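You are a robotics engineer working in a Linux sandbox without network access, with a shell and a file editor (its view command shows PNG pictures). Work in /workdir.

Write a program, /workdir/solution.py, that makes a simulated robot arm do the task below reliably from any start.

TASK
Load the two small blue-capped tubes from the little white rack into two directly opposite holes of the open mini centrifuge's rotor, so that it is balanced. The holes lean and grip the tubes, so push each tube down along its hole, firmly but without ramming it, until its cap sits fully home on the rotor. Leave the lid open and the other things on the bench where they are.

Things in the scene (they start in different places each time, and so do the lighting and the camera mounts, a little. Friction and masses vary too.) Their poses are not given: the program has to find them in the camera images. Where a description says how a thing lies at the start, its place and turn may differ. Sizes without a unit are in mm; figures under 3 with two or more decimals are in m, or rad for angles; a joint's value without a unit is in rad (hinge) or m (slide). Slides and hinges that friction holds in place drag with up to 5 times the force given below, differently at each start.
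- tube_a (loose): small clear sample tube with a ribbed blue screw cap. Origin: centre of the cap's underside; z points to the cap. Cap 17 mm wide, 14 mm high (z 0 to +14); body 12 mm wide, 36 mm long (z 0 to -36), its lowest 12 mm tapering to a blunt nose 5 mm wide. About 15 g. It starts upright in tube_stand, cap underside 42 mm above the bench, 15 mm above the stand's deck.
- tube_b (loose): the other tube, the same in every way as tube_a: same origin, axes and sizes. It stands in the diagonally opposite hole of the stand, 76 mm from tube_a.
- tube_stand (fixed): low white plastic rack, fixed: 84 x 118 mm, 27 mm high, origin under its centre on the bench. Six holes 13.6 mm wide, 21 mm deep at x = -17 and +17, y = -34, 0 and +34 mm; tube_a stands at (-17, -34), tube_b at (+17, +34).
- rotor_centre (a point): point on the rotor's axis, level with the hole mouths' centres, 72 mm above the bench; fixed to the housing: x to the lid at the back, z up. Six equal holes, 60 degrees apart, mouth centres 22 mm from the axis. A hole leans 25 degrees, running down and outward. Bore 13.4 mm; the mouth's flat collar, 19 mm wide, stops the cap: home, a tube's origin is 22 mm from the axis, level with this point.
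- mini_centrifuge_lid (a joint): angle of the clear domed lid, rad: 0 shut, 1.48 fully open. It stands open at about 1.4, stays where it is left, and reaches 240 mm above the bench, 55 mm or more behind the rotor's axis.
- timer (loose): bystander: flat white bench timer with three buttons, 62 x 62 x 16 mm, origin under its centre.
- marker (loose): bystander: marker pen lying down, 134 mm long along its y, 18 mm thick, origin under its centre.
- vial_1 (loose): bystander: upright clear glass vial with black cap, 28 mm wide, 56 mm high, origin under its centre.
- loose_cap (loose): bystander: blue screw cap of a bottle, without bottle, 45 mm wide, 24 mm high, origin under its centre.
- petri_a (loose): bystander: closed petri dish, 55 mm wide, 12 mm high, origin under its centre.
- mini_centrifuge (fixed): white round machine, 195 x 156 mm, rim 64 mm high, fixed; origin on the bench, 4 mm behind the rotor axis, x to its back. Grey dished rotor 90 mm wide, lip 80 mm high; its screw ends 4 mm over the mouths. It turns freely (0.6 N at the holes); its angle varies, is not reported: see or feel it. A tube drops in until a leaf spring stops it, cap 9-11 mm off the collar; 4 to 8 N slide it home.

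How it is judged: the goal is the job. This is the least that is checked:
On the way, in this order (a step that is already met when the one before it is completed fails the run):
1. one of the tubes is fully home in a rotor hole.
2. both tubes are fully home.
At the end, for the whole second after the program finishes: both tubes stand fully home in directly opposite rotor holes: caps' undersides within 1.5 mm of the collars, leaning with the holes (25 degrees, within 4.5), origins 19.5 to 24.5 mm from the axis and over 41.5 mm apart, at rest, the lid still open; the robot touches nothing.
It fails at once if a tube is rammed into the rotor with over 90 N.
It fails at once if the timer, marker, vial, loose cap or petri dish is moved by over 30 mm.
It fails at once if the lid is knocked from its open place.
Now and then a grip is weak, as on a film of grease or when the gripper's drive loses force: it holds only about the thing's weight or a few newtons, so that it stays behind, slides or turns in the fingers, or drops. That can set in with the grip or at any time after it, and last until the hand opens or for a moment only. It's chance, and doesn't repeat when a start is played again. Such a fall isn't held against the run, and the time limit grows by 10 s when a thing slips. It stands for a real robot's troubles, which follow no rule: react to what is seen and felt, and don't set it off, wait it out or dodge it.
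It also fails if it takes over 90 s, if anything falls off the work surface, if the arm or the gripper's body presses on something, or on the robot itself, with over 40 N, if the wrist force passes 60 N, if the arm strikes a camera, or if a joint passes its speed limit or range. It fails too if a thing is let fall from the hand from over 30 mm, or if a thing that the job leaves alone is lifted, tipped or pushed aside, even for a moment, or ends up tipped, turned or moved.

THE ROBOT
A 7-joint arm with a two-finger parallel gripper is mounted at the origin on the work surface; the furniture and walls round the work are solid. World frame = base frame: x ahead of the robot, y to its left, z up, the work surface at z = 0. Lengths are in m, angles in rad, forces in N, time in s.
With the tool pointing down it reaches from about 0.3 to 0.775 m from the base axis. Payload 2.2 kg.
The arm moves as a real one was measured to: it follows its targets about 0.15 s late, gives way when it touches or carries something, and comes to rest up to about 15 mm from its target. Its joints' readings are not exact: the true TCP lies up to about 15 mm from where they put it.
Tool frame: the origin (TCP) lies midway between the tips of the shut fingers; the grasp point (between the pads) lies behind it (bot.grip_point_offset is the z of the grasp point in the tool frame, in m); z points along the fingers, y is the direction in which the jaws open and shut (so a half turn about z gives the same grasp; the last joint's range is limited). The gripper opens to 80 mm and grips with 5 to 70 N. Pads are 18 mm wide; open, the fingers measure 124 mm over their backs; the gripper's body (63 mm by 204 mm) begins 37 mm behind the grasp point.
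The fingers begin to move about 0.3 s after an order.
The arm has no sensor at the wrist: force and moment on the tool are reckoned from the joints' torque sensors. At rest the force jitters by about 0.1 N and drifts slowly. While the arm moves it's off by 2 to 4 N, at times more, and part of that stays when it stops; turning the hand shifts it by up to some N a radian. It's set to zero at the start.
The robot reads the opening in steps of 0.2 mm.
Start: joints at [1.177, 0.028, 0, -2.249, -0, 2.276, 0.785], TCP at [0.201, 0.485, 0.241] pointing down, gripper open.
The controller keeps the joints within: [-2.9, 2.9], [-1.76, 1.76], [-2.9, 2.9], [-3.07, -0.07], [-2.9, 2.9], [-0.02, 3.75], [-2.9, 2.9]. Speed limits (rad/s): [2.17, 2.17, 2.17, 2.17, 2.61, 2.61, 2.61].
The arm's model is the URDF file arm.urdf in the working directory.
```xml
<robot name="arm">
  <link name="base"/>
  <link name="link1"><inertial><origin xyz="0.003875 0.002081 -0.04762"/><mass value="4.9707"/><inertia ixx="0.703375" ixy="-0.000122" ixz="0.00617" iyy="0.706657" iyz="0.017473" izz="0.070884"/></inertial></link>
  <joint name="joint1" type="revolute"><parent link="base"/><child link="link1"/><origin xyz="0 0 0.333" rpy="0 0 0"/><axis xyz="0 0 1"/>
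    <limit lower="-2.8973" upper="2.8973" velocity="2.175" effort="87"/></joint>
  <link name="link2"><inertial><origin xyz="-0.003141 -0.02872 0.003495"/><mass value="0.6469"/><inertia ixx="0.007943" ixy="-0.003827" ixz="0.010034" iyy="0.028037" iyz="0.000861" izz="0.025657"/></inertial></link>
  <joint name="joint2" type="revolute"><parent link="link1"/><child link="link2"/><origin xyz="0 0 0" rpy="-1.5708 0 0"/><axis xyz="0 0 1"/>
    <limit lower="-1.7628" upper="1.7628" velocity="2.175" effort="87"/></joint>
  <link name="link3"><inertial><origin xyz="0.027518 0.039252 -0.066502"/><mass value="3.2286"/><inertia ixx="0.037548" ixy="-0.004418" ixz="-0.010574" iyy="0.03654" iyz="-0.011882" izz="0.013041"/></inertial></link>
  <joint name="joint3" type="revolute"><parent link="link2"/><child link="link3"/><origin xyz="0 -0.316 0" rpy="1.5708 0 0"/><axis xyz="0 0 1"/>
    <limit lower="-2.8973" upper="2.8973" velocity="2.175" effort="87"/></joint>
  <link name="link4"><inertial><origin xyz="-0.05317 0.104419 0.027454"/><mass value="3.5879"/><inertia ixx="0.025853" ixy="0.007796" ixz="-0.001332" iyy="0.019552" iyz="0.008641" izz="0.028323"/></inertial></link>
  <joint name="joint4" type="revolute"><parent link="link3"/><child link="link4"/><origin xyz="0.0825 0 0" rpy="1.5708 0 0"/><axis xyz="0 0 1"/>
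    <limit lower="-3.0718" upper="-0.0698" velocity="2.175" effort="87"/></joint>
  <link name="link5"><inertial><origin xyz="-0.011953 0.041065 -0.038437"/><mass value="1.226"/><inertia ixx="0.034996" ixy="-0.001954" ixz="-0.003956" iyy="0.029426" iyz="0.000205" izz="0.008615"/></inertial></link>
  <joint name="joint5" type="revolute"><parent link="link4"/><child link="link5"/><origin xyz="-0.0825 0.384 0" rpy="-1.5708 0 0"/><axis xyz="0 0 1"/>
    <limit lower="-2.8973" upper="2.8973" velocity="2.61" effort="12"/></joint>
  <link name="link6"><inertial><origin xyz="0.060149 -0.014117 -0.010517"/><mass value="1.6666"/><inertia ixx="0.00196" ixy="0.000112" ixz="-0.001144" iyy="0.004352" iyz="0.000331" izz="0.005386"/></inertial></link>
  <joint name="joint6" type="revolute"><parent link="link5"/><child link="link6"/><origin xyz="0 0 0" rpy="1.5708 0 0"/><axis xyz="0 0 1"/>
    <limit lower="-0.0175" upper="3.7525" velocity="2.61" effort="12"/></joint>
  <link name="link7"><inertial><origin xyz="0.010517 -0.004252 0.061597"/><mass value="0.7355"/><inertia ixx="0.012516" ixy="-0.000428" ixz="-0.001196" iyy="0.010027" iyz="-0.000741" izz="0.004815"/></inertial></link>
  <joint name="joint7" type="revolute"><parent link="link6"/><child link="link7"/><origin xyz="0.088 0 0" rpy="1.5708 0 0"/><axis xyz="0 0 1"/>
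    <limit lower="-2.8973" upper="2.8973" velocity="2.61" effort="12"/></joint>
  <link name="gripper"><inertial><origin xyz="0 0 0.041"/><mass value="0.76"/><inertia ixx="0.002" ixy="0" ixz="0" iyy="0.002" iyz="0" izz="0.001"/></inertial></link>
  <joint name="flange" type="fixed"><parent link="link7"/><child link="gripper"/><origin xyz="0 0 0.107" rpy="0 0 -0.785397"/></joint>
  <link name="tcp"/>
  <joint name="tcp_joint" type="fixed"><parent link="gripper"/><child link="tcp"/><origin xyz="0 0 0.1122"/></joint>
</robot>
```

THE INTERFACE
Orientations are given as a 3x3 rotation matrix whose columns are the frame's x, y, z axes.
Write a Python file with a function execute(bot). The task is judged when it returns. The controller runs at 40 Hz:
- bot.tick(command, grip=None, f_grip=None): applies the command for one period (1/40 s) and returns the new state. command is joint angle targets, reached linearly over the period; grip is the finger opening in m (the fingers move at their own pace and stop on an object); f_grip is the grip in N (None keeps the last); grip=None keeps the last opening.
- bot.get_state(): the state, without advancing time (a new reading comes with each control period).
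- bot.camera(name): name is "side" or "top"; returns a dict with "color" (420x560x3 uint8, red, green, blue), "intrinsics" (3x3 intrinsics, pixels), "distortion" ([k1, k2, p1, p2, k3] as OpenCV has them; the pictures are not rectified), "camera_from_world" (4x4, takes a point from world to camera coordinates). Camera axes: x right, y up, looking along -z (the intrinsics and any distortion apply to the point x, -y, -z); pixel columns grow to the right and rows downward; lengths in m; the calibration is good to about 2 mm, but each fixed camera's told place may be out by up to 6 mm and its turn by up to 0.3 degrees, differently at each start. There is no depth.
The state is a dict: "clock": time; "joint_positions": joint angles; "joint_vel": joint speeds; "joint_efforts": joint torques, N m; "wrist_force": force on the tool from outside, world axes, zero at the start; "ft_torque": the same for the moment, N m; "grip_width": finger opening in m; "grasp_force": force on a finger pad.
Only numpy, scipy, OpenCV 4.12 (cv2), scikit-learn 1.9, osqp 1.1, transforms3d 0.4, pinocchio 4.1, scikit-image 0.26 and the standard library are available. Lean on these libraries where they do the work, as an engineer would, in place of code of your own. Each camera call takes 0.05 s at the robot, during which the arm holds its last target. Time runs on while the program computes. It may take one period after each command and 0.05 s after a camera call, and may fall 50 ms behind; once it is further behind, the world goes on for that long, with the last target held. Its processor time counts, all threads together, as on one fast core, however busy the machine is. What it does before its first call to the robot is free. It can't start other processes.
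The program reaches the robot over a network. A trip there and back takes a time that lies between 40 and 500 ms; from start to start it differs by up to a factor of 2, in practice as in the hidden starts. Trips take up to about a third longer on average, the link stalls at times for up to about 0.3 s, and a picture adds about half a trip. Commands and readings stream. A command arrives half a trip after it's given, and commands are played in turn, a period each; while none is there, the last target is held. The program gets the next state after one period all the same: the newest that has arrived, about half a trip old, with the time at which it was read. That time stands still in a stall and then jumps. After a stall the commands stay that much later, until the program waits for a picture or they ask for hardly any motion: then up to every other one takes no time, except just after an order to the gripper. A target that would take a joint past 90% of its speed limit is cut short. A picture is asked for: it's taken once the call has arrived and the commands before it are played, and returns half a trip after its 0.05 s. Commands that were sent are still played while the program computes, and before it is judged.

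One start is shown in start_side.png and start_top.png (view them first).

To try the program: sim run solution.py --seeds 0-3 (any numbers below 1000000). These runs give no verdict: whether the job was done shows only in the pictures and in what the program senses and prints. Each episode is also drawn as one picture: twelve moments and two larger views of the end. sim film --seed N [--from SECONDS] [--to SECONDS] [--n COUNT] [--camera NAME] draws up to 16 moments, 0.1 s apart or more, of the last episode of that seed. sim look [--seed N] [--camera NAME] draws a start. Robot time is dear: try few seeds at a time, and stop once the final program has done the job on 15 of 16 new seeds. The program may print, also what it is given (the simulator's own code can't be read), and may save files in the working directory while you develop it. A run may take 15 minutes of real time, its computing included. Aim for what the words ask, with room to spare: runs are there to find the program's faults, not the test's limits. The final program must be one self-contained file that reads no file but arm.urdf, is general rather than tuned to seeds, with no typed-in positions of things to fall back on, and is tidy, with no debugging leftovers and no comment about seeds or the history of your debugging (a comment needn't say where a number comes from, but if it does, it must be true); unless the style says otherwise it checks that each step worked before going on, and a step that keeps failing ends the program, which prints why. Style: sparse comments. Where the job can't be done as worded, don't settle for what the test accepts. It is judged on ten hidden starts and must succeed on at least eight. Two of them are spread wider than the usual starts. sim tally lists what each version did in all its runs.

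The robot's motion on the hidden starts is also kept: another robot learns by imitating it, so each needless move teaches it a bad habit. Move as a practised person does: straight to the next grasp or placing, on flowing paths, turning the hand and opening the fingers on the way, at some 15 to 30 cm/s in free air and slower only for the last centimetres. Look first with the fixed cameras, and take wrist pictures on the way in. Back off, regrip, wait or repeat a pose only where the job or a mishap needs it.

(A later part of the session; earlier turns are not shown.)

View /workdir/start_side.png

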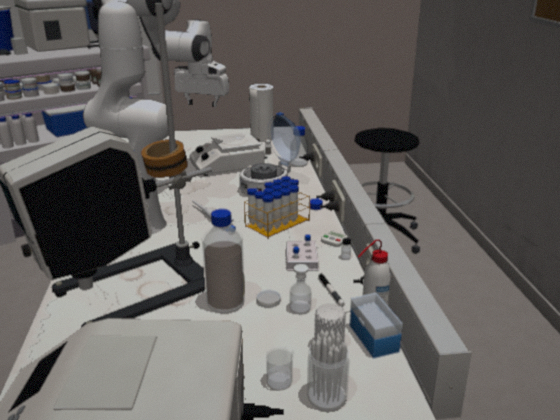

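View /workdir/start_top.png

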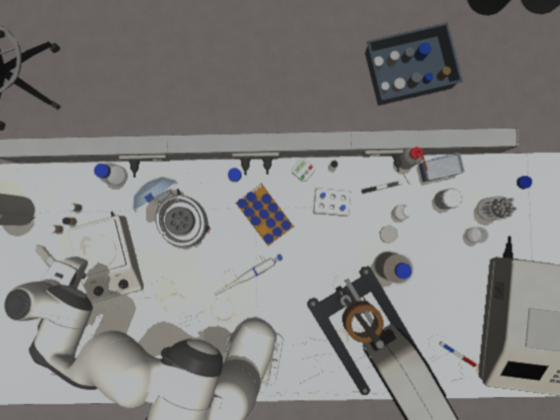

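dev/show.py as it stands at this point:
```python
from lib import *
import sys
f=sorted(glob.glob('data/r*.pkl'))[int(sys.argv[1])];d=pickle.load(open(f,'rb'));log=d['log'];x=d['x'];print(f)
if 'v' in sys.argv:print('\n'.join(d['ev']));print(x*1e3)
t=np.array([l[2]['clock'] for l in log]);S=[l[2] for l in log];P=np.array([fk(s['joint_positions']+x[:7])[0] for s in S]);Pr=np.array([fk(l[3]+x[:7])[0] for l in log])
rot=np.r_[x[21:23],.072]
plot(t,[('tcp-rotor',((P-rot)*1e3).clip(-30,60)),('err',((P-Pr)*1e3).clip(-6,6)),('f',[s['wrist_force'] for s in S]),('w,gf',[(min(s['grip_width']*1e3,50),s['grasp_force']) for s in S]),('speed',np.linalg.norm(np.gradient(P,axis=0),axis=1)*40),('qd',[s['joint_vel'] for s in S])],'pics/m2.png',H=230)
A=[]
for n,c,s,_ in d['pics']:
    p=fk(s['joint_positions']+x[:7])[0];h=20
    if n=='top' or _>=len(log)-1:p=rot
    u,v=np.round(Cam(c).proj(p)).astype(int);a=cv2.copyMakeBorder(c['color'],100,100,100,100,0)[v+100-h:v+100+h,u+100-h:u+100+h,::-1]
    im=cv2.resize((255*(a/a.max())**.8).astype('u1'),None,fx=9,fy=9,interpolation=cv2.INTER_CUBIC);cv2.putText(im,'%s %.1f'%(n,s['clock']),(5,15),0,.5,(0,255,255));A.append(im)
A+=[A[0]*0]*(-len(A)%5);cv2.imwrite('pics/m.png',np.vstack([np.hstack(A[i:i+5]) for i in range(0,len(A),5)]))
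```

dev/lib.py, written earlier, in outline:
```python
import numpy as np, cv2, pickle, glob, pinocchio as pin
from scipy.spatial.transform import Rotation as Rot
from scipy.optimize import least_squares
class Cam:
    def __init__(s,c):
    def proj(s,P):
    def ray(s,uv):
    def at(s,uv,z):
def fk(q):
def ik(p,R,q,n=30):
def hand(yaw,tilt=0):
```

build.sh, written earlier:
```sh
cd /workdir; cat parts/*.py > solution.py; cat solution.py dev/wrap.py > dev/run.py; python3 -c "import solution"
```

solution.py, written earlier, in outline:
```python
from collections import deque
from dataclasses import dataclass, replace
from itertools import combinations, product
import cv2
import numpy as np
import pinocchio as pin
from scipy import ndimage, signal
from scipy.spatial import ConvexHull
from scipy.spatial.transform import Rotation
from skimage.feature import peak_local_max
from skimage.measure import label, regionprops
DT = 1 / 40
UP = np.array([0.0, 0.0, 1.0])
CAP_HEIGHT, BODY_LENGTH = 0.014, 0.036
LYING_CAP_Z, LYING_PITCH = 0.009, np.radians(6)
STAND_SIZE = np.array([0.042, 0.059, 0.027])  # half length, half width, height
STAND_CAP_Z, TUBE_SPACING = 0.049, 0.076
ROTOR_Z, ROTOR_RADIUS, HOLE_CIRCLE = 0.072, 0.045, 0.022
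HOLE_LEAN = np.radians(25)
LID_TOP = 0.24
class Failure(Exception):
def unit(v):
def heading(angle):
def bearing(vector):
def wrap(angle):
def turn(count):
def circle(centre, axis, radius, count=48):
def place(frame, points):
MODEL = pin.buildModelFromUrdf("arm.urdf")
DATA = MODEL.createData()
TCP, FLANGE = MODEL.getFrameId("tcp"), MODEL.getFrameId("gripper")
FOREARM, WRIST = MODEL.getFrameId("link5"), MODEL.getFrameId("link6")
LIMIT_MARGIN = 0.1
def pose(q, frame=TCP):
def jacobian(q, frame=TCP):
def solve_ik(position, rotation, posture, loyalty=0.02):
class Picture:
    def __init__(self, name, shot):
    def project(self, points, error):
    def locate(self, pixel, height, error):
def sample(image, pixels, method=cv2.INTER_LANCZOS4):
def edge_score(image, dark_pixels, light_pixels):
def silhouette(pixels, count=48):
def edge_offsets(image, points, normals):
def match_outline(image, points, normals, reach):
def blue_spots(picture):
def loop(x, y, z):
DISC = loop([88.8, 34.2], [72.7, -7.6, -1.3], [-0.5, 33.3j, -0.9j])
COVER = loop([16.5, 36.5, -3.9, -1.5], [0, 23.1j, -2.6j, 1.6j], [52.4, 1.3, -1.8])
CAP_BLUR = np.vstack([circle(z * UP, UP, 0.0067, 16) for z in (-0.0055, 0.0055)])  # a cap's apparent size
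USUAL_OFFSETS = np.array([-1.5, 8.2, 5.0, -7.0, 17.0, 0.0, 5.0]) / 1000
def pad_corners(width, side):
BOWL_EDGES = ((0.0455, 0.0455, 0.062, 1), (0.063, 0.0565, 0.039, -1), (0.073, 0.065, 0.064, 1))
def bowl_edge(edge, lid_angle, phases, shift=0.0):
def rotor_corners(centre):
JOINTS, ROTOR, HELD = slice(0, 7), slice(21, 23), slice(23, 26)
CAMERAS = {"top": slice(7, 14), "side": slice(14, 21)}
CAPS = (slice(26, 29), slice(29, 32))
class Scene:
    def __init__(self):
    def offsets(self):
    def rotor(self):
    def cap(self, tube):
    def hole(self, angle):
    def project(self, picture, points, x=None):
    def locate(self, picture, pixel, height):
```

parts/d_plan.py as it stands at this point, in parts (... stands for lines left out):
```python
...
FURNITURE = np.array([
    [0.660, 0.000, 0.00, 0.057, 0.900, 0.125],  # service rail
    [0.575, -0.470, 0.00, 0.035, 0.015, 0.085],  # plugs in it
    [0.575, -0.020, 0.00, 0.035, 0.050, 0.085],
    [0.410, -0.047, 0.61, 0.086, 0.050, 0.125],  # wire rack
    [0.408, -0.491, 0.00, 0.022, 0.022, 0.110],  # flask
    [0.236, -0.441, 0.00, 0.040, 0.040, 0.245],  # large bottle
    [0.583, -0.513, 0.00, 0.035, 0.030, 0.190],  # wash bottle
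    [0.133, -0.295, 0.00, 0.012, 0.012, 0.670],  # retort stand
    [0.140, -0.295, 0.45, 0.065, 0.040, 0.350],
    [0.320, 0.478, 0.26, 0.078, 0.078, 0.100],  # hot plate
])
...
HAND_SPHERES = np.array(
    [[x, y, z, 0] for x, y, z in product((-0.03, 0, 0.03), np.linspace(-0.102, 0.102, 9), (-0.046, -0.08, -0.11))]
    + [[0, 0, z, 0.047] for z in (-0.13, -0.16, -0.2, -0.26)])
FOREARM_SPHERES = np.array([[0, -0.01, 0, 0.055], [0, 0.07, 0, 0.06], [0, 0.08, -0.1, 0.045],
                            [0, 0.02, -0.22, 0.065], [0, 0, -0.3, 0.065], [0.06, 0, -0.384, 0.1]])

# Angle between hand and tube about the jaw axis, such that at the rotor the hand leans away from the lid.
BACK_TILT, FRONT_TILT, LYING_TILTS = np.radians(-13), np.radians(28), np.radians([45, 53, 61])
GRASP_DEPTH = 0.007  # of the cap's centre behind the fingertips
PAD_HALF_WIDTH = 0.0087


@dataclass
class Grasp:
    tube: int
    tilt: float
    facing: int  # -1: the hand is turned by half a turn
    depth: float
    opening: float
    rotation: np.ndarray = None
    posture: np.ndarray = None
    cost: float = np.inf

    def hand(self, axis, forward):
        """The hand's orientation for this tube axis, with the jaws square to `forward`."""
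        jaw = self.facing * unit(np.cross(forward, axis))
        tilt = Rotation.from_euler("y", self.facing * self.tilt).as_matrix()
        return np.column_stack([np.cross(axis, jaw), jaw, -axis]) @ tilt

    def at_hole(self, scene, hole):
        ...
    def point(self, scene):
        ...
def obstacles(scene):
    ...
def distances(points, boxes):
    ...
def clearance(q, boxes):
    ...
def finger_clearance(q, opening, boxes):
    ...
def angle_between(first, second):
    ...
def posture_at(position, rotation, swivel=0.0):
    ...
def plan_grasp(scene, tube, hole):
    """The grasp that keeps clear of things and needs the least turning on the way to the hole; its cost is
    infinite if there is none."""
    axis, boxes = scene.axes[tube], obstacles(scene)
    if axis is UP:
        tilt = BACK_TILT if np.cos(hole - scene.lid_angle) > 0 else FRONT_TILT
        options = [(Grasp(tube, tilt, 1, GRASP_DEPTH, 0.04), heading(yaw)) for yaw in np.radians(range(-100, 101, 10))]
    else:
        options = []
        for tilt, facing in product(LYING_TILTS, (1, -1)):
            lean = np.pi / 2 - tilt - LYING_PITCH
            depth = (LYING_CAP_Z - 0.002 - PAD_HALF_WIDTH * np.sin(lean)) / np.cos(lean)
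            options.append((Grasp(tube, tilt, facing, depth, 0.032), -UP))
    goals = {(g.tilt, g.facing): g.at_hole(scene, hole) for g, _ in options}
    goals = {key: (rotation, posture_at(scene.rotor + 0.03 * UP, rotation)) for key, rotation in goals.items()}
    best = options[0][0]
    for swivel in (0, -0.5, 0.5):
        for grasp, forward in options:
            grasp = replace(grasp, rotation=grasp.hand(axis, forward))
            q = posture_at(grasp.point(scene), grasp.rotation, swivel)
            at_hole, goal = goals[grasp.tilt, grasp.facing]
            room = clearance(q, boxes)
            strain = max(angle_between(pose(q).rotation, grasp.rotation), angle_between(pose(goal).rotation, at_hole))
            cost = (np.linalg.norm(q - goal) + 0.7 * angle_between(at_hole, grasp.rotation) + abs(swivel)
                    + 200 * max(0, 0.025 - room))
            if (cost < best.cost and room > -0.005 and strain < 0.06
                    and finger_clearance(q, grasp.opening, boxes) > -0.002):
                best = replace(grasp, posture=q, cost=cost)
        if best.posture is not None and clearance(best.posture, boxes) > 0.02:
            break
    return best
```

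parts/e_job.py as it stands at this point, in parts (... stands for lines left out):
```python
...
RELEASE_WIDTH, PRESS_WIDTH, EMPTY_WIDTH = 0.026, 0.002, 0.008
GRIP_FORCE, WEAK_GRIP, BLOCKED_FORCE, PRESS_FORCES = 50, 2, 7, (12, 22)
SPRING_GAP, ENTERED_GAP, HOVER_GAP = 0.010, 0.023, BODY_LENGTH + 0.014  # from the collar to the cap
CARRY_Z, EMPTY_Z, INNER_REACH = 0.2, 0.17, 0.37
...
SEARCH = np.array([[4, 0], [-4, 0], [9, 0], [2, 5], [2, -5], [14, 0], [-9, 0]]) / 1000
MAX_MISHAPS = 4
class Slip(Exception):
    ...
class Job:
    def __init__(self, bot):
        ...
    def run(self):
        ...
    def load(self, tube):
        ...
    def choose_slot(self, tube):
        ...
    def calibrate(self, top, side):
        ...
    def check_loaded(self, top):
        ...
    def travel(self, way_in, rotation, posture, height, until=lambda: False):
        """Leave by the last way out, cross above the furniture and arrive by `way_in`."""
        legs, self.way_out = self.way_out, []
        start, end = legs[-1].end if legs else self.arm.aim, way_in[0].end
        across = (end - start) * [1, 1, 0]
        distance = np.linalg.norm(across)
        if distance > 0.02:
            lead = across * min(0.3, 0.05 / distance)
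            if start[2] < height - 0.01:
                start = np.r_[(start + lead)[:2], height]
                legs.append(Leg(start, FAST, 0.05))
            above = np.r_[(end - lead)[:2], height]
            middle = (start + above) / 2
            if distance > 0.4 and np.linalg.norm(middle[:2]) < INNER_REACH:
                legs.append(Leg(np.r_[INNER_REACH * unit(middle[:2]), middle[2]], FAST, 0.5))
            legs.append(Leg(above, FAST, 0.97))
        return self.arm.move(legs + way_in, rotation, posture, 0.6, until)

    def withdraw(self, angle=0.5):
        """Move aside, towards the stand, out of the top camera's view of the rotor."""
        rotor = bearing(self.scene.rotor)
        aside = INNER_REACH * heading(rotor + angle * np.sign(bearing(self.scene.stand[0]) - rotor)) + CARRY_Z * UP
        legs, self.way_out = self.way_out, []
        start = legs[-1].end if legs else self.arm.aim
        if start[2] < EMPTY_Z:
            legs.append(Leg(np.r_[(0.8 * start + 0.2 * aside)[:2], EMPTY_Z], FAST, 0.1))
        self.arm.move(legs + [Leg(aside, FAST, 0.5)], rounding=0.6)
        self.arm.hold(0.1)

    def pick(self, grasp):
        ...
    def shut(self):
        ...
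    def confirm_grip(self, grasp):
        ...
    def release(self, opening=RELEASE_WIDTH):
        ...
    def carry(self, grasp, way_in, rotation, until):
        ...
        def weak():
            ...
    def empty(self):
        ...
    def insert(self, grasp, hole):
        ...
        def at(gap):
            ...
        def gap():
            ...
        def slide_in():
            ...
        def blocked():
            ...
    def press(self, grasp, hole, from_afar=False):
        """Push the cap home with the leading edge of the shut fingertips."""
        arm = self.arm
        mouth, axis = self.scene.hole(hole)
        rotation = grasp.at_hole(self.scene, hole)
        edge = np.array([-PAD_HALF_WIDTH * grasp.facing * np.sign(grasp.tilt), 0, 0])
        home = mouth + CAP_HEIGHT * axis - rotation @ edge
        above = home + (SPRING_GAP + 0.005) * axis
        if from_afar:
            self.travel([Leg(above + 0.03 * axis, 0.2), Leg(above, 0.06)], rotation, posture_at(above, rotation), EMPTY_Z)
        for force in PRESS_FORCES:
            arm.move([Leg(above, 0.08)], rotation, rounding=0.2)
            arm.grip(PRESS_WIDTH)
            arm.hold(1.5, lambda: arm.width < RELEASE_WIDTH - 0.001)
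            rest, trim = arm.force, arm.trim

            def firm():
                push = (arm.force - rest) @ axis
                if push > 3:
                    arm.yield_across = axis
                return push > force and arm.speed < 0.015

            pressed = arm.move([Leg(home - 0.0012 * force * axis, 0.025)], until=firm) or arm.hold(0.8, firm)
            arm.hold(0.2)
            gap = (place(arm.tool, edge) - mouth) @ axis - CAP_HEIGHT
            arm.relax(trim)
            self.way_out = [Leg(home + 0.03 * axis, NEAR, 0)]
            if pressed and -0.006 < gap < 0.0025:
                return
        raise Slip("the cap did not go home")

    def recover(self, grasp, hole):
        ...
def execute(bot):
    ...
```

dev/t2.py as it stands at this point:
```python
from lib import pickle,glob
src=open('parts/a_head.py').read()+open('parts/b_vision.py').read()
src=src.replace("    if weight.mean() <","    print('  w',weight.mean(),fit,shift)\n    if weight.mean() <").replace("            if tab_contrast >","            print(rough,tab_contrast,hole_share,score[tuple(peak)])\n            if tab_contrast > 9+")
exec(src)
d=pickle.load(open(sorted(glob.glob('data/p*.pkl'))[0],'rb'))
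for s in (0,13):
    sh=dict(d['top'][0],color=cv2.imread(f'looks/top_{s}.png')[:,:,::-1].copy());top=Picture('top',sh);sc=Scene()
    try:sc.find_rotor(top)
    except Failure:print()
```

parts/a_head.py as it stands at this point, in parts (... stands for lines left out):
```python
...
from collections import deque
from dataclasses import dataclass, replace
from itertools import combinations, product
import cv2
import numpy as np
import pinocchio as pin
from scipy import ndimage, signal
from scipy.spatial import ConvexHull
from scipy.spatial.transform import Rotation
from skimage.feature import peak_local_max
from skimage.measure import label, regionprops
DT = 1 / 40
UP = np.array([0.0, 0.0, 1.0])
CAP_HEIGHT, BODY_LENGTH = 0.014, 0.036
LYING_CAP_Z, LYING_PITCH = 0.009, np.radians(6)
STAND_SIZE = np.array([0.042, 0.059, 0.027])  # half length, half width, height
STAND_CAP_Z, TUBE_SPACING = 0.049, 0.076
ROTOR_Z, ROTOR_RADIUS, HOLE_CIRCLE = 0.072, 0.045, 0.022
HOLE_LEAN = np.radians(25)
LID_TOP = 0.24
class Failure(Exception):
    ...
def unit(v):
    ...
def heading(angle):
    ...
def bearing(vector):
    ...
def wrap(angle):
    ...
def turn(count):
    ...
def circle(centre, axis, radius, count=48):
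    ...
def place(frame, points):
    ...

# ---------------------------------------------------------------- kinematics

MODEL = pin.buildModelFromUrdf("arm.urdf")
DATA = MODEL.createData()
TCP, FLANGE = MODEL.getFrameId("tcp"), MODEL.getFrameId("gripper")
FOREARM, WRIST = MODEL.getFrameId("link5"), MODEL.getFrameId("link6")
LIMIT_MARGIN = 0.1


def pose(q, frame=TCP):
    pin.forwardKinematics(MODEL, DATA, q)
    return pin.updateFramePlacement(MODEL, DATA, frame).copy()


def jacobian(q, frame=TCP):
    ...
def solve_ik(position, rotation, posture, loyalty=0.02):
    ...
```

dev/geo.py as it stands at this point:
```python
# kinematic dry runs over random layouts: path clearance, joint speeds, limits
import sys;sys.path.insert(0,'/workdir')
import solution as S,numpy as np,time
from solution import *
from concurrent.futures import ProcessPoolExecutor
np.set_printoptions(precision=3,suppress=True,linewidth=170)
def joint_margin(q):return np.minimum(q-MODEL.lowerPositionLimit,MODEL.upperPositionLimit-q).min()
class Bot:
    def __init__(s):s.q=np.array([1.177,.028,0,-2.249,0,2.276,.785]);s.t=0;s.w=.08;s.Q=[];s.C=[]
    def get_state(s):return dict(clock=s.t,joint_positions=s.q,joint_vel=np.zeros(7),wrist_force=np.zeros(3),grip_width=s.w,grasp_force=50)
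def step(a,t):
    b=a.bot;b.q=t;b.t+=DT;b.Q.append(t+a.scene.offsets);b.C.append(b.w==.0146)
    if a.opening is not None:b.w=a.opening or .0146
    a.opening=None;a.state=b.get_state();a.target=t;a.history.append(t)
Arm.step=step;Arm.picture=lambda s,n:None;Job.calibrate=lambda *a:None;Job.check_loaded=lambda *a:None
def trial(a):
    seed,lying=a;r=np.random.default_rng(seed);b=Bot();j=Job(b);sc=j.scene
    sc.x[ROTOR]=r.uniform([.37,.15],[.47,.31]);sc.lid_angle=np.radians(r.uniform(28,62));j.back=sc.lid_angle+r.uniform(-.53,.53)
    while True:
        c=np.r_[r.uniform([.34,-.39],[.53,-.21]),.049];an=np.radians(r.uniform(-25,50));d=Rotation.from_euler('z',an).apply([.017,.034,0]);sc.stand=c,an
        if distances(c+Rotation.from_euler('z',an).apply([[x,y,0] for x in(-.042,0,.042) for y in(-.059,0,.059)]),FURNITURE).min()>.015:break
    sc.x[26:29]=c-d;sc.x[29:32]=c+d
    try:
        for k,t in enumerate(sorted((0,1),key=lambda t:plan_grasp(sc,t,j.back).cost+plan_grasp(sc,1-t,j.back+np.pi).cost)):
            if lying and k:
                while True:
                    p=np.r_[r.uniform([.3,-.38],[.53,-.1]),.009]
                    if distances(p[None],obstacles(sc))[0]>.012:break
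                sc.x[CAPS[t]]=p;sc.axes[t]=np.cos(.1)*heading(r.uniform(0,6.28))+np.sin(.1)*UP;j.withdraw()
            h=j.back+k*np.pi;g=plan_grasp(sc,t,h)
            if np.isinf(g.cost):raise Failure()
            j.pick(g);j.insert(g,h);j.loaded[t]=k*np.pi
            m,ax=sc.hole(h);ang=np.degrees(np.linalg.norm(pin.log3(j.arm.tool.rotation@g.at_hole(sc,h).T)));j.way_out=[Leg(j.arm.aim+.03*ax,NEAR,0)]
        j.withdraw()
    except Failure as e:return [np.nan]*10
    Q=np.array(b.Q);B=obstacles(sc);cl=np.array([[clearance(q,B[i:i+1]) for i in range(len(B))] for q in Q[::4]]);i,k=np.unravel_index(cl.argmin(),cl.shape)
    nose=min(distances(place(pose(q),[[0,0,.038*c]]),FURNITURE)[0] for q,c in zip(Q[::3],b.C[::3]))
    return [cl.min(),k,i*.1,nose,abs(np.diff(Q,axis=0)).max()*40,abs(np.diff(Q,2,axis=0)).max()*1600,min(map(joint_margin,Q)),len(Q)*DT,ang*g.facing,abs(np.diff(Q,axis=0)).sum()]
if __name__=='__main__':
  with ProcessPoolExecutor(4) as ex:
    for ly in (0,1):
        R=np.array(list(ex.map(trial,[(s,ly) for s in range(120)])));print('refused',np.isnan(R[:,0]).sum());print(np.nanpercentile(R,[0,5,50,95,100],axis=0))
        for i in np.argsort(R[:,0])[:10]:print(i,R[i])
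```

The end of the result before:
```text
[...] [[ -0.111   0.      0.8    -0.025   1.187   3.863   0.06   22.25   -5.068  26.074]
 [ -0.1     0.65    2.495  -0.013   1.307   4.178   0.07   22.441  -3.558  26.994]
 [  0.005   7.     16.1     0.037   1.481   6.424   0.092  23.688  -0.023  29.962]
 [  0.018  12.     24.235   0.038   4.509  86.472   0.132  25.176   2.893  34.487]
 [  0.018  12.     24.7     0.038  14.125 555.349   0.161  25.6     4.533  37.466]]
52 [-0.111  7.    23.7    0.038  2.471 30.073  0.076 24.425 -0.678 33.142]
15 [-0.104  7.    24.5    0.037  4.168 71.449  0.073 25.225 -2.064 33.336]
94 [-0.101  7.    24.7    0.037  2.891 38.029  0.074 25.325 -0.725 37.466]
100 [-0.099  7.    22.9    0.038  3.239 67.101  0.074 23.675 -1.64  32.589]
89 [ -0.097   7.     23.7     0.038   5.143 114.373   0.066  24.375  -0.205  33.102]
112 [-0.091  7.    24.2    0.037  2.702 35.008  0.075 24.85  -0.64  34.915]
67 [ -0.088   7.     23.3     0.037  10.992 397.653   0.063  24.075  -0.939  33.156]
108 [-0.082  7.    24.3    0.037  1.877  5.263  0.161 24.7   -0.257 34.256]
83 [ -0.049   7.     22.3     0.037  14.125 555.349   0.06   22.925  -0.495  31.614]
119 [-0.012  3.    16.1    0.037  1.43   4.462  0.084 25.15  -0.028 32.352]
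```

```bash
cd /workdir; python3 - <<'E'
s=open('parts/d_plan.py').read()
s=s.replace("    facing: int  # -1: the hand is turned by half a turn\n","").replace("self.facing * ","").replace("Grasp(tube, tilt, 1, ","Grasp(tube, tilt, ").replace("for tilt, facing in product(LYING_TILTS, (1, -1))","for tilt in LYING_TILTS").replace("tilt, facing, depth","tilt, depth").replace("[45, 53, 61]","[45, 54, 63, 72, 81]")
a=s.index("    goals = {(g");b=s.index("    best = options")
s=s[:a]+'''    goals = {}
    for grasp in {grasp.tilt: grasp for grasp, _ in options}.values():
        rotation = grasp.at_hole(scene, hole)
        q = posture_at(scene.rotor + 0.015 * UP, rotation)
        if angle_between(pose(q).rotation, rotation) < 0.06 and clearance(q, boxes) > 0:
            goals[grasp.tilt] = q
'''+s[b:]
a=s.index("        for grasp, forward in options");b=s.index("                    and finger_clear")
s=s[:a]+'''        for grasp, forward in options:
            if grasp.tilt not in goals:
                continue
            grasp, goal = replace(grasp, rotation=grasp.hand(axis, forward)), goals[grasp.tilt]
            q = posture_at(grasp.point(scene), grasp.rotation, swivel)
            room = clearance(q, boxes)
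            cost = (np.linalg.norm(q - goal) + 0.7 * angle_between(pose(goal).rotation, grasp.rotation)
                    + abs(swivel) + 200 * max(0, 0.025 - room))
            if (cost < best.cost and room > -0.005 and angle_between(pose(q).rotation, grasp.rotation) < 0.06
'''+s[b:]
s=s.replace("if angle_between(pose(q).rotation, rotation) < 0.06 and clearance(q, boxes) > 0:","if axis is UP or angle_between(pose(q).rotation, rotation) < 0.06 and clearance(q, boxes) > 0.005:")
open('parts/d_plan.py','w').write(s)
s=open('parts/e_job.py').read()
s=s.replace(" * grasp.facing","").replace("unit(middle[:2]), middle[2]]","unit(middle[:2]), max(start[2], height)]")
s=s.replace("        self.arm.move(legs + [Leg(aside, FAST, 0.5)], rounding=0.6)","""        upright = Rotation.from_euler("xz", [np.pi, self.scene.lid_angle]).as_matrix()
        self.arm.move(legs + [Leg(aside, FAST)], upright, posture_at(aside, upright), 0.6)""")
open('parts/e_job.py','w').write(s)
s=open('parts/a_head.py').read().replace("20 * ","5 * ").replace("LIMIT_MARGIN = 0.1\n","LIMIT_MARGIN = 0.12\n");open('parts/a_head.py','w').write(s)
E
sed -i 's/ang\*g.facing/np.degrees(g.tilt)/' dev/geo.py; sh dev/build.sh; OMP_NUM_THREADS=1 python3 dev/geo.py;  sim run dev/run.py --seeds 5-8
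```

```text
refused 0
[[-0.001  3.     3.3    0.011  0.848  2.274  0.07  19.85  28.    21.073]
 [ 0.005  5.     9.475  0.025  0.893  2.298  0.12  20.524 28.    22.149]
 [ 0.011 10.    17.3    0.037  1.318  3.414  0.289 21.513 28.    25.139]
 [ 0.014 10.    18.9    0.038  1.383  4.498  0.289 22.776 28.    29.871]
 [ 0.015 10.    19.3    0.038  1.433 20.806  0.289 22.975 28.    33.041]]
35 [-0.001  5.     3.4    0.038  1.355  4.547  0.12  22.975 28.    30.433]
25 [ 0.002  8.    12.6    0.037  1.333  3.993  0.126 21.15  28.    25.507]
29 [ 0.002  5.     3.3    0.037  1.313  4.287  0.12  22.475 28.    29.004]
115 [ 0.003  5.     3.3    0.038  1.381  3.824  0.12  22.75  28.    29.866]
71 [ 0.004  4.     5.2    0.038  0.961  5.189  0.115 22.35  28.    24.919]
80 [ 0.004  3.    19.3    0.037  0.895  2.887  0.289 21.175 28.    21.567]
59 [ 0.005  8.     3.3    0.037  1.318  3.875  0.24  22.65  28.    33.041]
43 [ 0.007  3.    10.8    0.037  1.33   4.452  0.288 21.225 28.    23.222]
108 [ 0.008  4.     5.2    0.037  0.931  2.316  0.184 22.625 28.    23.533]
20 [ 0.009 10.    18.5    0.037  0.898  2.587  0.179 22.2   28.    24.474]
refused 72
[[-0.028  0.     3.3   -0.025  1.321  3.819  0.078 22.5   45.    26.493]
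 [-0.009  1.7   10.2   -0.005  1.353  3.908  0.106 22.593 45.    27.178]
 [ 0.006  7.5   16.1    0.037  1.415  4.594  0.198 23.725 54.    30.954]
 [ 0.018 12.    22.165  0.038  1.518 10.266  0.288 25.398 81.    35.367]
 [ 0.019 12.    22.6    0.038  1.675 24.473  0.289 25.9   81.    36.991]]
9 [-0.028  7.    13.7    0.037  1.512  4.406  0.142 23.175 54.    29.939]
2 [-0.013  8.    17.5    0.038  1.424  4.595  0.176 25.15  81.    35.422]
51 [-0.01   8.    14.1    0.038  1.517  4.314  0.12  25.9   63.    36.991]
74 [-0.006  3.    17.    -0.013  1.428  4.717  0.273 22.75  45.    27.559]
3 [-0.005  3.    15.2    0.021  1.445  4.117  0.158 23.65  81.    31.604]
102 [-0.005  5.    17.5    0.037  1.401  4.53   0.12  24.95  72.    32.871]
76 [-0.004  0.    17.5    0.037  1.456  4.785  0.26  25.7   54.    34.344]
21 [-0.003  3.    16.6   -0.025  1.365  5.228  0.222 22.95  45.    29.005]
52 [-0.002  5.    13.9    0.036  1.362  4.593  0.289 22.675 45.    28.757]
29 [-0.001  8.    17.9   -0.011  1.347  5.612  0.104 25.175 54.    34.817]
seed 5: ran (30.87 s, 0.18 s of it while the program computed)
  peaks (forces smoothed over 0.04 s; joint_speed as a share of its limit): {'wrist_N': 20.1, 'joint_speed': 0.49}
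  printed:
    Both tubes are home in opposite holes.
    data/r1799220567246215606.pkl delay 7 6.20 pick ->  w=15.3 gf=18.4 | 12.28 insert ->  w=20.4 gf=0.0 | GAP -2.6 F 15 | 14.66 press ->  w=2.1 gf=8.5 | 19.32 pick ->  w=14.8 gf=50.0 | 25.02 insert ->  w=20.7 gf=0.0 | GAP -3.4 F 14 | 27.55 press ->  w=2.1 gf=7.2 | 29.54 run ->  w=2.1 gf=0.0
seed 6: ran (31.92 s, 0.17 s of it while the program computed)
  peaks (forces smoothed over 0.04 s; joint_speed as a share of its limit): {'wrist_N': 20.82, 'joint_speed': 0.53}
  printed:
    Mishap: the grip is weak; gripping again.
    Both tubes are home in opposite holes.
    data/r1799220570691865711.pkl delay 7 6.20 pick ->  w=14.8 gf=50.0 | 13.82 insert ->  w=20.0 gf=0.0 | GAP -2.0 F 17 | 16.20 press ->  w=2.1 gf=8.7 | 21.28 pick ->  w=14.8 gf=50.0 | 26.28 insert ->  w=20.0 gf=0.0 | GAP -2.3 F 13 | 28.63 press ->  w=1.9 gf=6.9 | 30.58 run ->  w=2.1 gf=0.0
seed 7: ran (30.62 s, 0.23 s of it while the program computed)
  peaks (forces smoothed over 0.04 s; joint_speed as a share of its limit): {'wrist_N': 21.28, 'joint_speed': 0.52}
  printed:
    Both tubes are home in opposite holes.
    data/r1799220567725882617.pkl delay 8 6.42 pick ->  w=15.3 gf=17.4 | 12.60 insert ->  w=20.7 gf=0.0 | GAP -1.6 F 16 | 15.00 press ->  w=2.1 gf=8.2 | 19.15 pick ->  w=15.3 gf=18.6 | 24.52 insert ->  w=20.7 gf=0.0 | GAP -2.7 F 16 | 27.23 press ->  w=2.1 gf=8.6 | 29.27 run ->  w=2.1 gf=0.0
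seed 8: ran (29.0 s, 0.18 s of it while the program computed)
  peaks (forces smoothed over 0.04 s; joint_speed as a share of its limit): {'wrist_N': 21.02, 'joint_speed': 0.46}
  printed:
    Both tubes are home in opposite holes.
    data/r1799220554935960660.pkl delay 7 6.08 pick ->  w=14.8 gf=50.2 | 11.60 insert ->  w=19.3 gf=0.0 | GAP -1.8 F 16 | 14.00 press ->  w=1.9 gf=8.5 | 18.21 pick ->  w=14.8 gf=50.0 | 23.31 insert ->  w=19.3 gf=0.0 | GAP -2.1 F 15 | 25.71 press ->  w=2.1 gf=7.7 | 27.67 run ->  w=2.1 gf=0.0
seed 5 drawn, picture: /workdir/pics/film_11_5.png
seed 6 drawn, picture: /workdir/pics/film_11_6.png
seed 7 drawn, picture: /workdir/pics/film_11_7.png
seed 8 drawn, picture: /workdir/pics/film_11_8.png
4 run
```

```bash
cd /workdir; python3 dev/show.py -1 v; python3 dev/press.py 4; python3 dev/lat.py 4; sim tally; python3 -c "
import pickle,glob
d=pickle.load(open(sorted(glob.glob('data/r*.pkl'))[-1],'rb'))
print([(round(l[2]['clock'],2),round(l[2]['grasp_force'],2),round(l[2]['grip_width']*1e3,1)) for l in d['log'] if 6.1<l[2]['clock']<7.6])"
```

View /workdir/pics/m3.png

View /workdir/pics/m2.png

```text
data/r1799220570691865711.pkl
   upd find_rotor [ 0.19 -0.1 ] sd [9.54 9.53] 
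   upd find_tubes [-0.08  0.05] sd [9.44 9.43] 
   upd find_tubes [ 1.2  -2.02] sd [2.23 1.78] 
   upd find_tubes [-0.66 -0.57] sd [9.44 9.42] 
   upd find_tubes [ 0.  -0.3] sd [0.54 0.53] 
   upd see_wrist [0.03 0.12] sd [2.21 2.1 ] 
   upd see_pad [1.71 0.75] sd [0.9  1.11] 
0.27 calibrate ->  w=80.6 gf=0.0
4.09 travel -> False w=40.0 gf=0.0
   upd see_wrist [-0.21 -0.48] sd [1.24 1.23] 
   upd see_wrist [-0.49  0.13] sd [0.44 0.54] 
   upd see_pad [ 0.6 -0.3] sd [0.61 0.41] 
4.55 calibrate ->  w=40.0 gf=0.0
   upd confirm_grip [0. 0. 0.] sd [0.03 0.03 0.03] 
6.20 pick ->  w=14.8 gf=50.0
6.55 travel -> True w=15.7 gf=0.8
   upd confirm_grip [0. 0. 0.] sd [0.03 0.03 0.03] 
11.25 travel -> False w=14.6 gf=50.0
   upd see_wrist [-0.32  0.07] sd [0.23 0.24] 
   upd see_wrist [0.14 0.13] sd [0.26 0.27] 
11.65 calibrate ->  w=14.6 gf=50.0
13.82 insert ->  w=20.0 gf=0.0
GAP -2.0 F 17
16.20 press ->  w=2.1 gf=8.7
20.05 travel -> False w=40.0 gf=0.0
   upd confirm_grip [0. 0. 0.] sd [0.03 0.03 0.03] 
21.28 pick ->  w=14.8 gf=50.0
25.83 travel -> False w=14.6 gf=50.0
26.28 insert ->  w=20.0 gf=0.0
GAP -2.3 F 13
28.63 press ->  w=1.9 gf=6.9
30.58 run ->  w=2.1 gf=0.0
[  -1.4492    8.8142    5.8862   -7.132    16.2245    2.2207    5.5136    0.0239    0.5833   -1.4172    0.3985    1.3821   -2.3664    1.1527   -0.4142   -3.3307
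   -0.8435    0.8551    2.9217    0.3109   -2.1897  419.2797  177.4809    0.5402    0.       -6.8697  409.3956 -216.0328   49.0127  366.8765 -279.2774   49.0221]
[0.1 0.7 0.8] [0.4 0.8 0.1] [0.1 0.4 1.3] [-0.2  0.7  0.9] caps [0.77 0.65 1.28 1.33 0.72 8.07 0.46] 0.024
[-0.4 -0.6 -0.5] [-1.6 -0.6 -1.1] [-0.3  0.5  0.8] [-0.2  0.   0.4] caps [-0.08 -0.06  1.03  1.31  0.65  8.26  0.52] 0.022
[-0.2  0.2  0.4] [ 0.6 -2.3 -0.1] [0.  1.3 1.4] [-0.4  0.2 -1.8] caps [-0.3   0.47  1.05  1.59  0.72  8.38  0.42] 0.015
[ 0.1 -0.2  1.7] [-0.1  0.5  1. ] [0.4 0.6 1. ] [ 0.4  0.7 -1.9] [-0.  -0.1  0.9] [0.1 1.7 0.8] caps [0.5  0.03 0.46 1.51 0.69 8.45 0.31] 0.014
version 1, dev/probe.py: 1 runs, on seeds 0; peak wrist force 0 N, highest fall 0 mm, largest shift of a thing to be left alone 0 mm
version 2, dev/probe2.py: 1 runs, on seeds 0; peak wrist force 2 N, highest fall 0 mm, largest shift of a thing to be left alone 0 mm
version 3, dev/run.py: 1 runs, on seeds 0; peak wrist force 27 N, highest fall 0 mm, largest shift of a thing to be left alone 0 mm
version 4, dev/run.py: 4 runs, on seeds 1-4; peak wrist force 24 N, highest fall 0 mm, largest shift of a thing to be left alone 0 mm
version 5, dev/run.py: 4 runs, on seeds 5-8; peak wrist force 21 N, highest fall 0 mm, largest shift of a thing to be left alone 0 mm
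The program as it stands hasn't run.
[(6.12, 0.0, 20.9), (6.15, 0.0, 18.6), (6.17, 0.19, 16.0), (6.2, 49.99, 14.8), (6.22, 49.95, 14.6), (6.25, 49.95, 14.6), (6.28, 49.95, 14.6), (6.3, 49.95, 14.6), (6.33, 49.95, 14.6), (6.35, 49.95, 14.6), (6.38, 49.95, 14.6), (6.4, 28.09, 14.8), (6.42, 11.82, 15.3), (6.45, 4.96, 15.5), (6.47, 2.08, 15.7), (6.5, 1.1, 15.7), (6.53, 0.89, 15.7), (6.55, 0.83, 15.7), (6.58, 0.81, 15.7), (6.6, 0.8, 16.0), (6.62, 49.94, 14.6), (6.65, 49.91, 14.6), (6.67, 49.91, 14.6), (6.7, 49.87, 14.6), (6.72, 49.87, 14.6), (6.75, 49.87, 14.6), (6.78, 49.87, 14.6), (6.8, 49.87, 14.6), (6.83, 49.87, 14.6), (6.85, 49.87, 14.6), (6.88, 49.87, 14.6), (6.9, 49.87, 14.6), (6.92, 49.87, 14.6), (6.95, 49.87, 14.6), (6.97, 49.87, 14.6), (7.0, 49.99, 14.6), (7.03, 49.93, 14.6), (7.05, 49.88, 14.6), (7.08, 49.87, 14.6), (7.1, 19.89, 14.8), (7.12, 19.92, 15.0), (7.15, 19.94, 15.0), (7.17, 19.95, 15.0), (7.2, 19.95, 15.0), (7.22, 19.96, 15.0), (7.25, 19.96, 15.0), (7.28, 19.96, 15.0), (7.3, 19.96, 15.0), (7.33, 19.96, 15.0), (7.35, 19.96, 15.0), (7.38, 19.96, 15.0), (7.4, 10.11, 15.3), (7.42, 0.0, 16.2), (7.45, 0.0, 17.9), (7.47, 0.0, 19.7), (7.5, 0.0, 22.1), (7.53, 0.0, 23.7), (7.55, 0.0, 24.7), (7.58, 0.0, 25.1)]
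```

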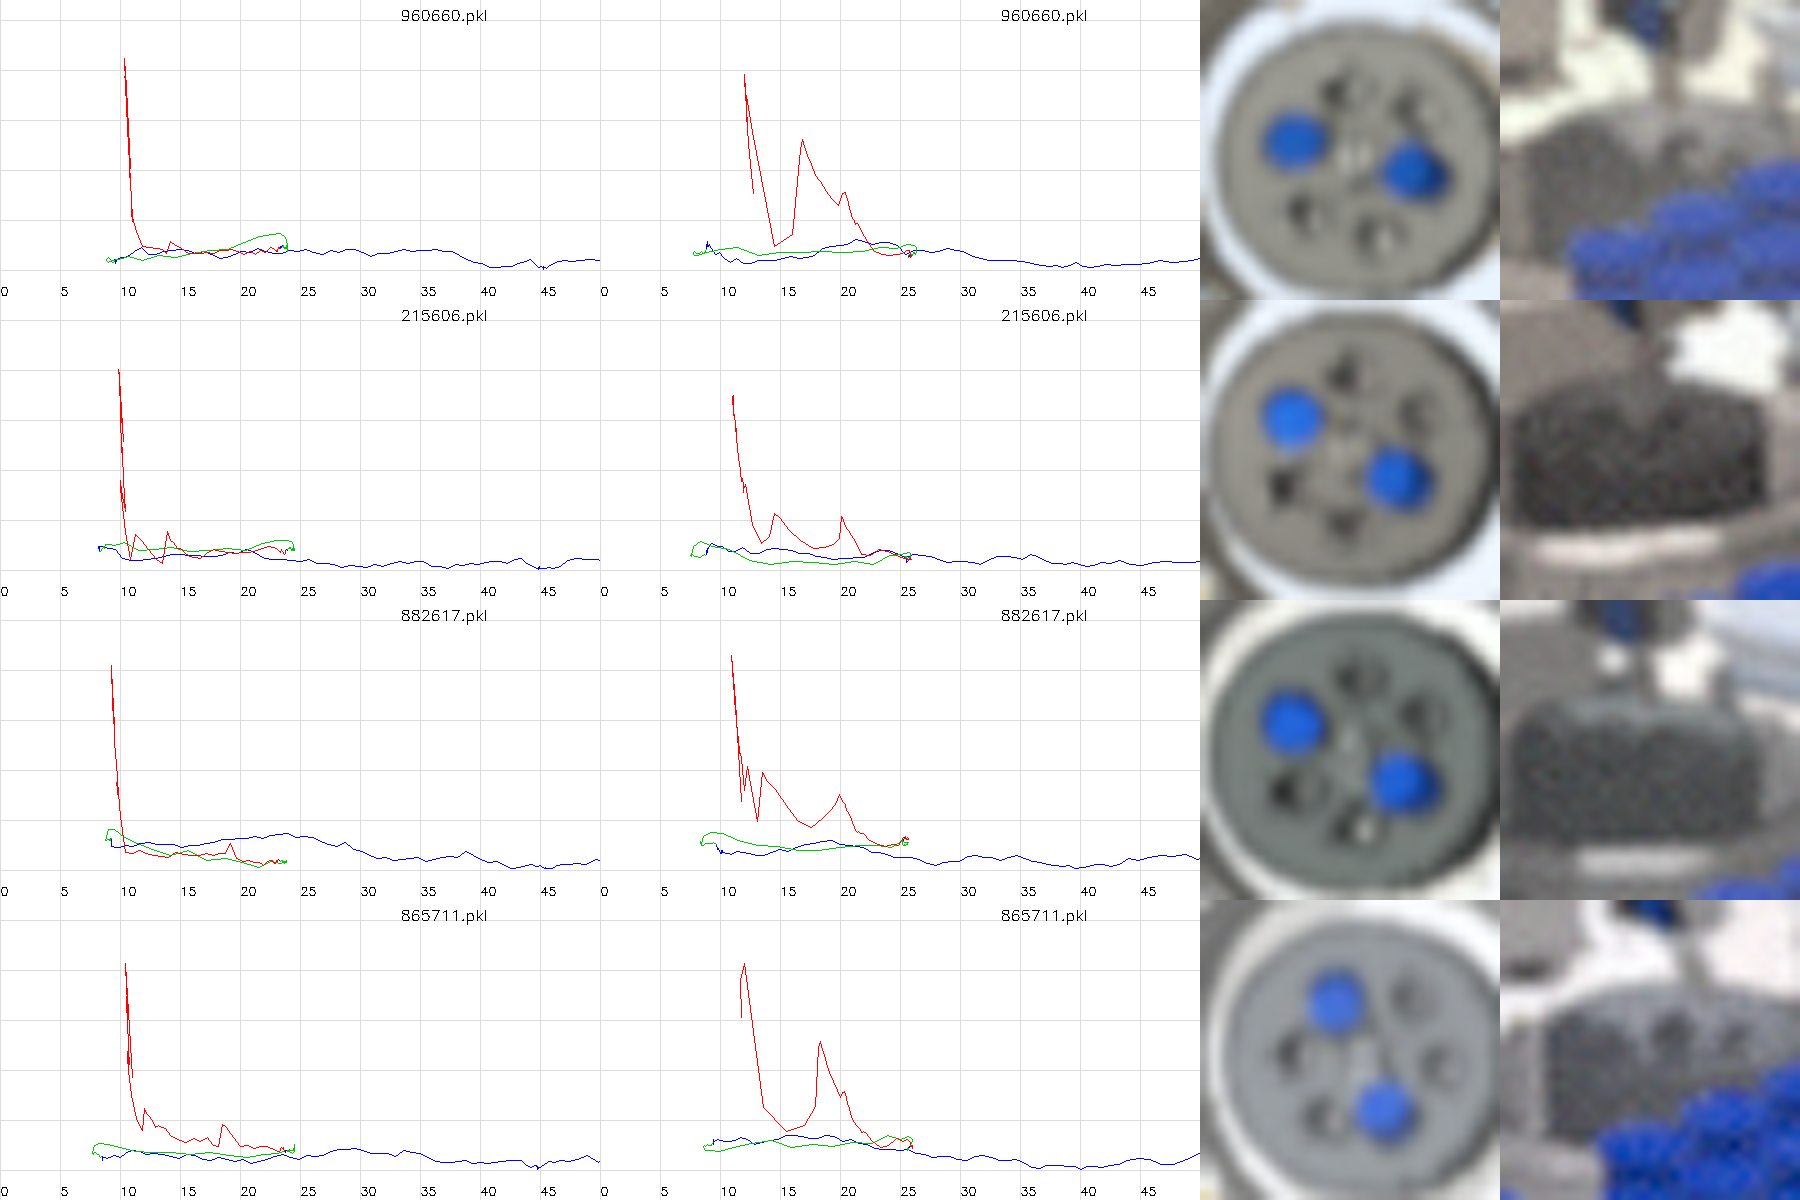

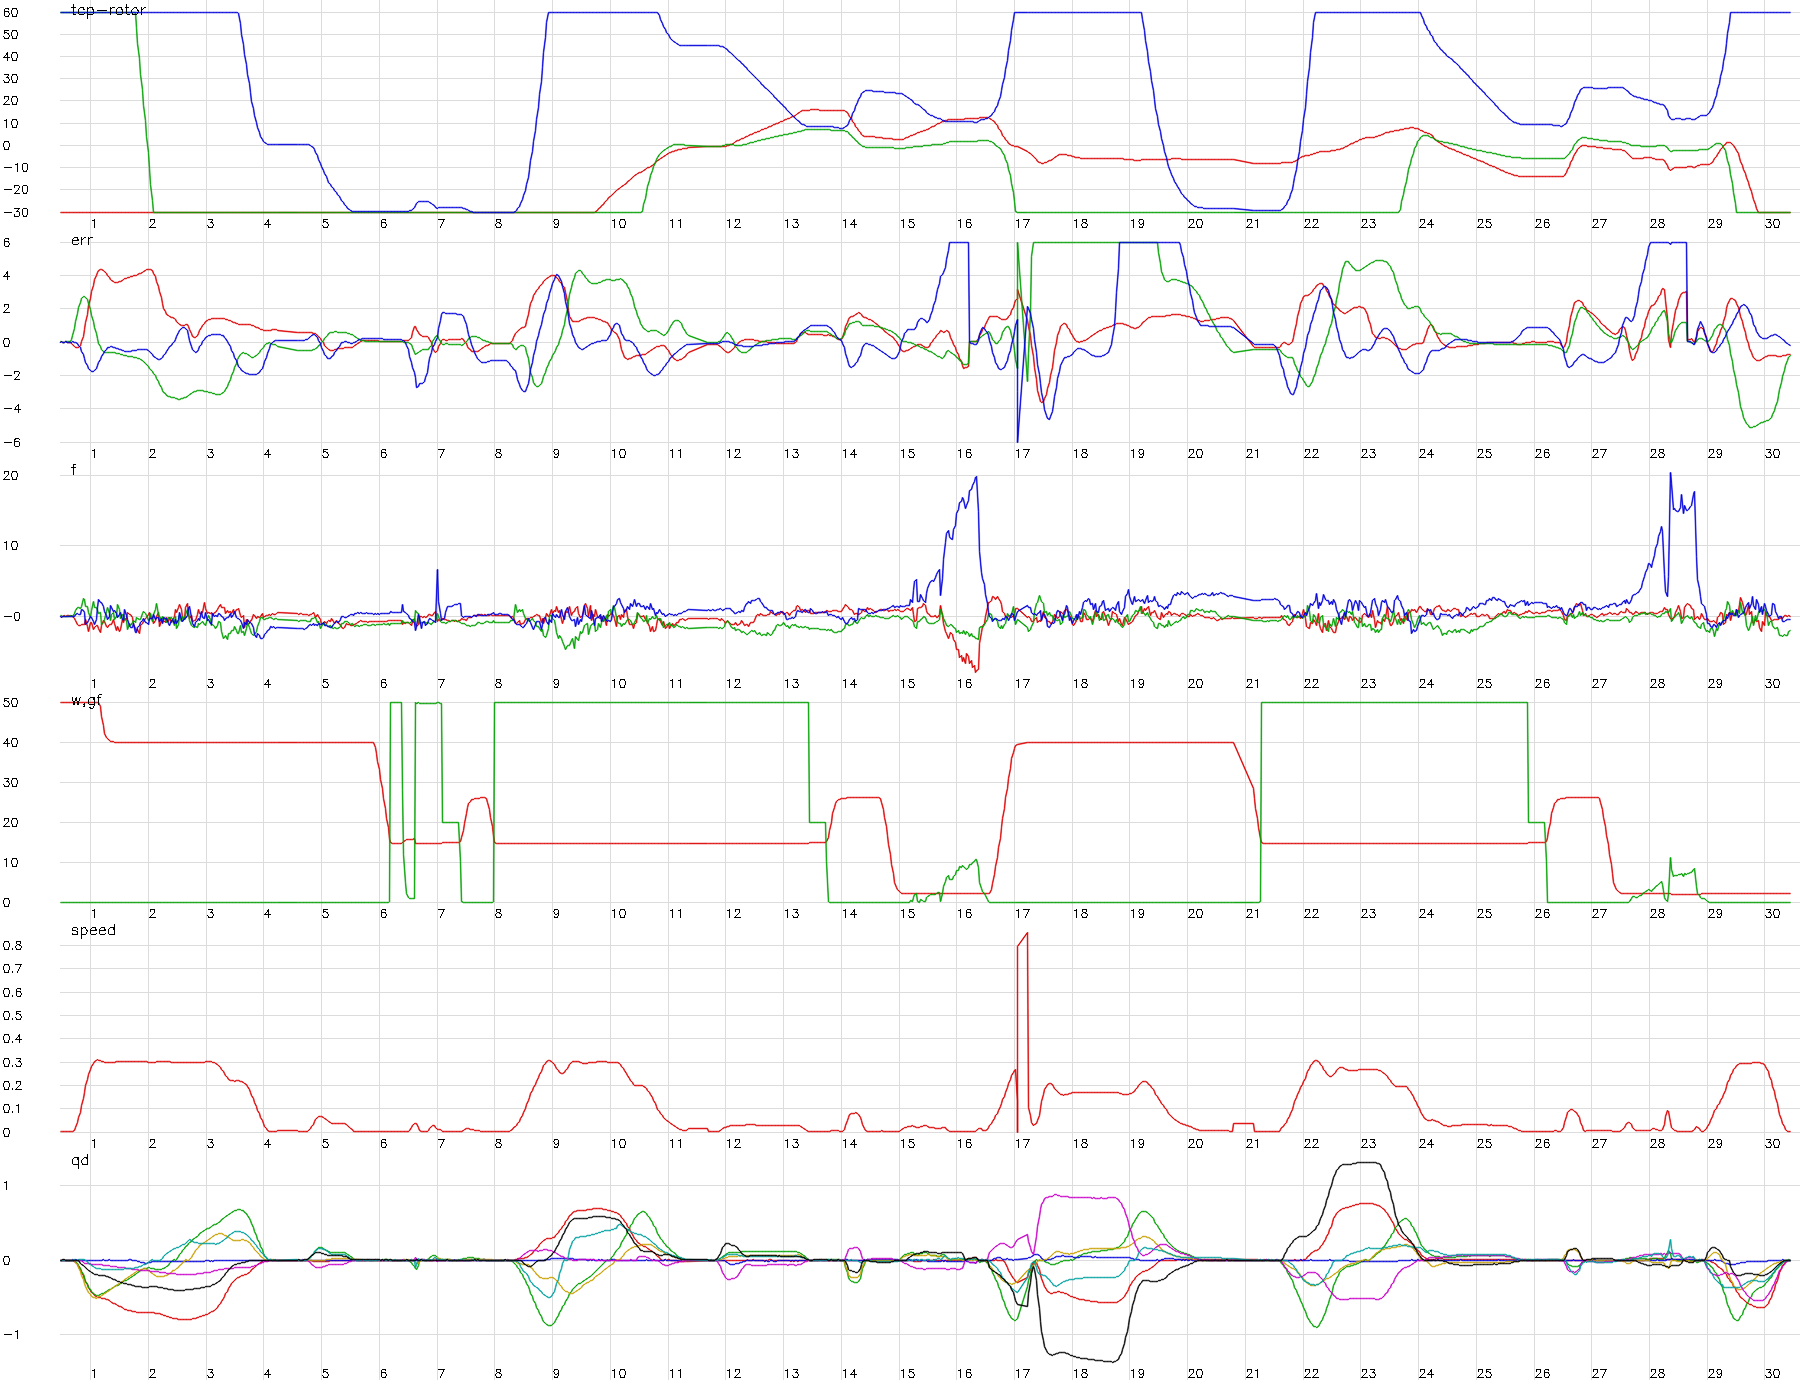

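```bash
cd /workdir; cat > dev/dirn.py <<'E'
from lib import *
import sys
sys.path.insert(0,'.');import solution as S
for f in sorted(glob.glob('data/r*.pkl'))[-int(sys.argv[1]):]:
    d=pickle.load(open(f,'rb'));log=d['log'];x=d['x']
    for i,l in enumerate(log):
        if l[1]==S.PRESS_WIDTH:
            Fo=np.array([k[2]['wrist_force'] for k in log[i+8:i+110]]);Fo-=Fo[:5].mean(0);n=np.linalg.norm(Fo,axis=1);j=i+8+n.argmax();q=log[j][2]['joint_positions']
            k=max(m for m in range(i) if log[m][1]==S.RELEASE_WIDTH);a=S.unit(fk(log[k-20][3]+x[:7])[0]-fk(log[k-2][3]+x[:7])[0]);t=S.unit(np.cross(a,[0,0,1]));o=np.cross(t,a)
            J=S.jacobian(q,S.FLANGE);K=np.diag(S.JOINT_STIFFNESS)+J.T@(S.TOOL_STIFFNESS[:,None]*J);T=S.jacobian(q)[:3];C=T@np.linalg.solve(K,T.T)
            ang=lambda v:np.degrees([np.arctan2(v@o,v@a),np.arctan2(v@t,v@a)]).round()
            print(a.round(2),'measured',ang(Fo[n>9].mean(0)),'model force',ang(np.linalg.solve(C,a)),'C a',ang(C@a),(np.linalg.eigvalsh(C)*1e3).round(2),'peak',n.max().round())
E
python3 dev/dirn.py 8
```

```text
[-0.39 -0.16  0.91] measured [-1.  6.] model force [-7.  1.] C a [14. -2.] [0.8  1.54 1.79] peak 16.0
[0.39 0.17 0.91] measured [26.  2.] model force [19.  2.] C a [-15.  -0.] [0.85 1.44 1.73] peak 24.0
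[-0.3  -0.3   0.91] measured [-2. -1.] model force [-6.  4.] C a [14. -8.] [0.75 1.48 1.8 ] peak 18.0
[0.29 0.31 0.91] measured [18. -9.] model force [23. -9.] C a [-17.   7.] [0.75 1.34 1.79] peak 22.0
[-0.4  -0.12  0.91] measured [-1.  4.] model force [-7. -1.] C a [13.  3.] [0.83 1.52 1.78] peak 20.0
[0.39 0.16 0.91] measured [23.  4.] model force [19.  3.] C a [-15.  -2.] [0.86 1.43 1.75] peak 20.0
[-0.4  -0.13  0.91] measured [-3.  5.] model force [-7.  1.] C a [16. -1.] [0.72 1.56 1.8 ] peak 13.0
[0.4  0.15 0.91] measured [17.  7.] model force [23.  3.] C a [-17.  -0.] [0.74 1.39 1.75] peak 21.0
[-0.16 -0.39  0.91] measured [3. 6.] model force [-4.  9.] C a [  8. -17.] [0.78 1.47 1.76] peak 21.0
[0.18 0.38 0.91] measured [17. -5.] model force [ 19. -15.] C a [-15.  13.] [0.76 1.39 1.8 ] peak 18.0
[-0.25 -0.34  0.91] measured [-2. -2.] model force [-7.  3.] C a [14. -7.] [0.79 1.51 1.79] peak 20.0
[0.24 0.35 0.91] measured [15. -6.] model force [21. -8.] C a [-16.   6.] [0.8  1.43 1.77] peak 17.0
[-0.23 -0.36  0.91] measured [-17.   4.] model force [-6.  5.] C a [12. -9.] [0.81 1.47 1.79] peak 21.0
[0.22 0.36 0.91] measured [14. -0.] model force [20. -9.] C a [-15.   8.] [0.83 1.38 1.78] peak 21.0
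[-0.39 -0.17  0.91] measured [2. 2.] model force [-7.  2.] C a [14. -3.] [0.77 1.48 1.82] peak 21.0
[0.38 0.18 0.91] measured [22. -0.] model force [22.  1.] C a [-17.   1.] [0.79 1.36 1.75] peak 19.0
```

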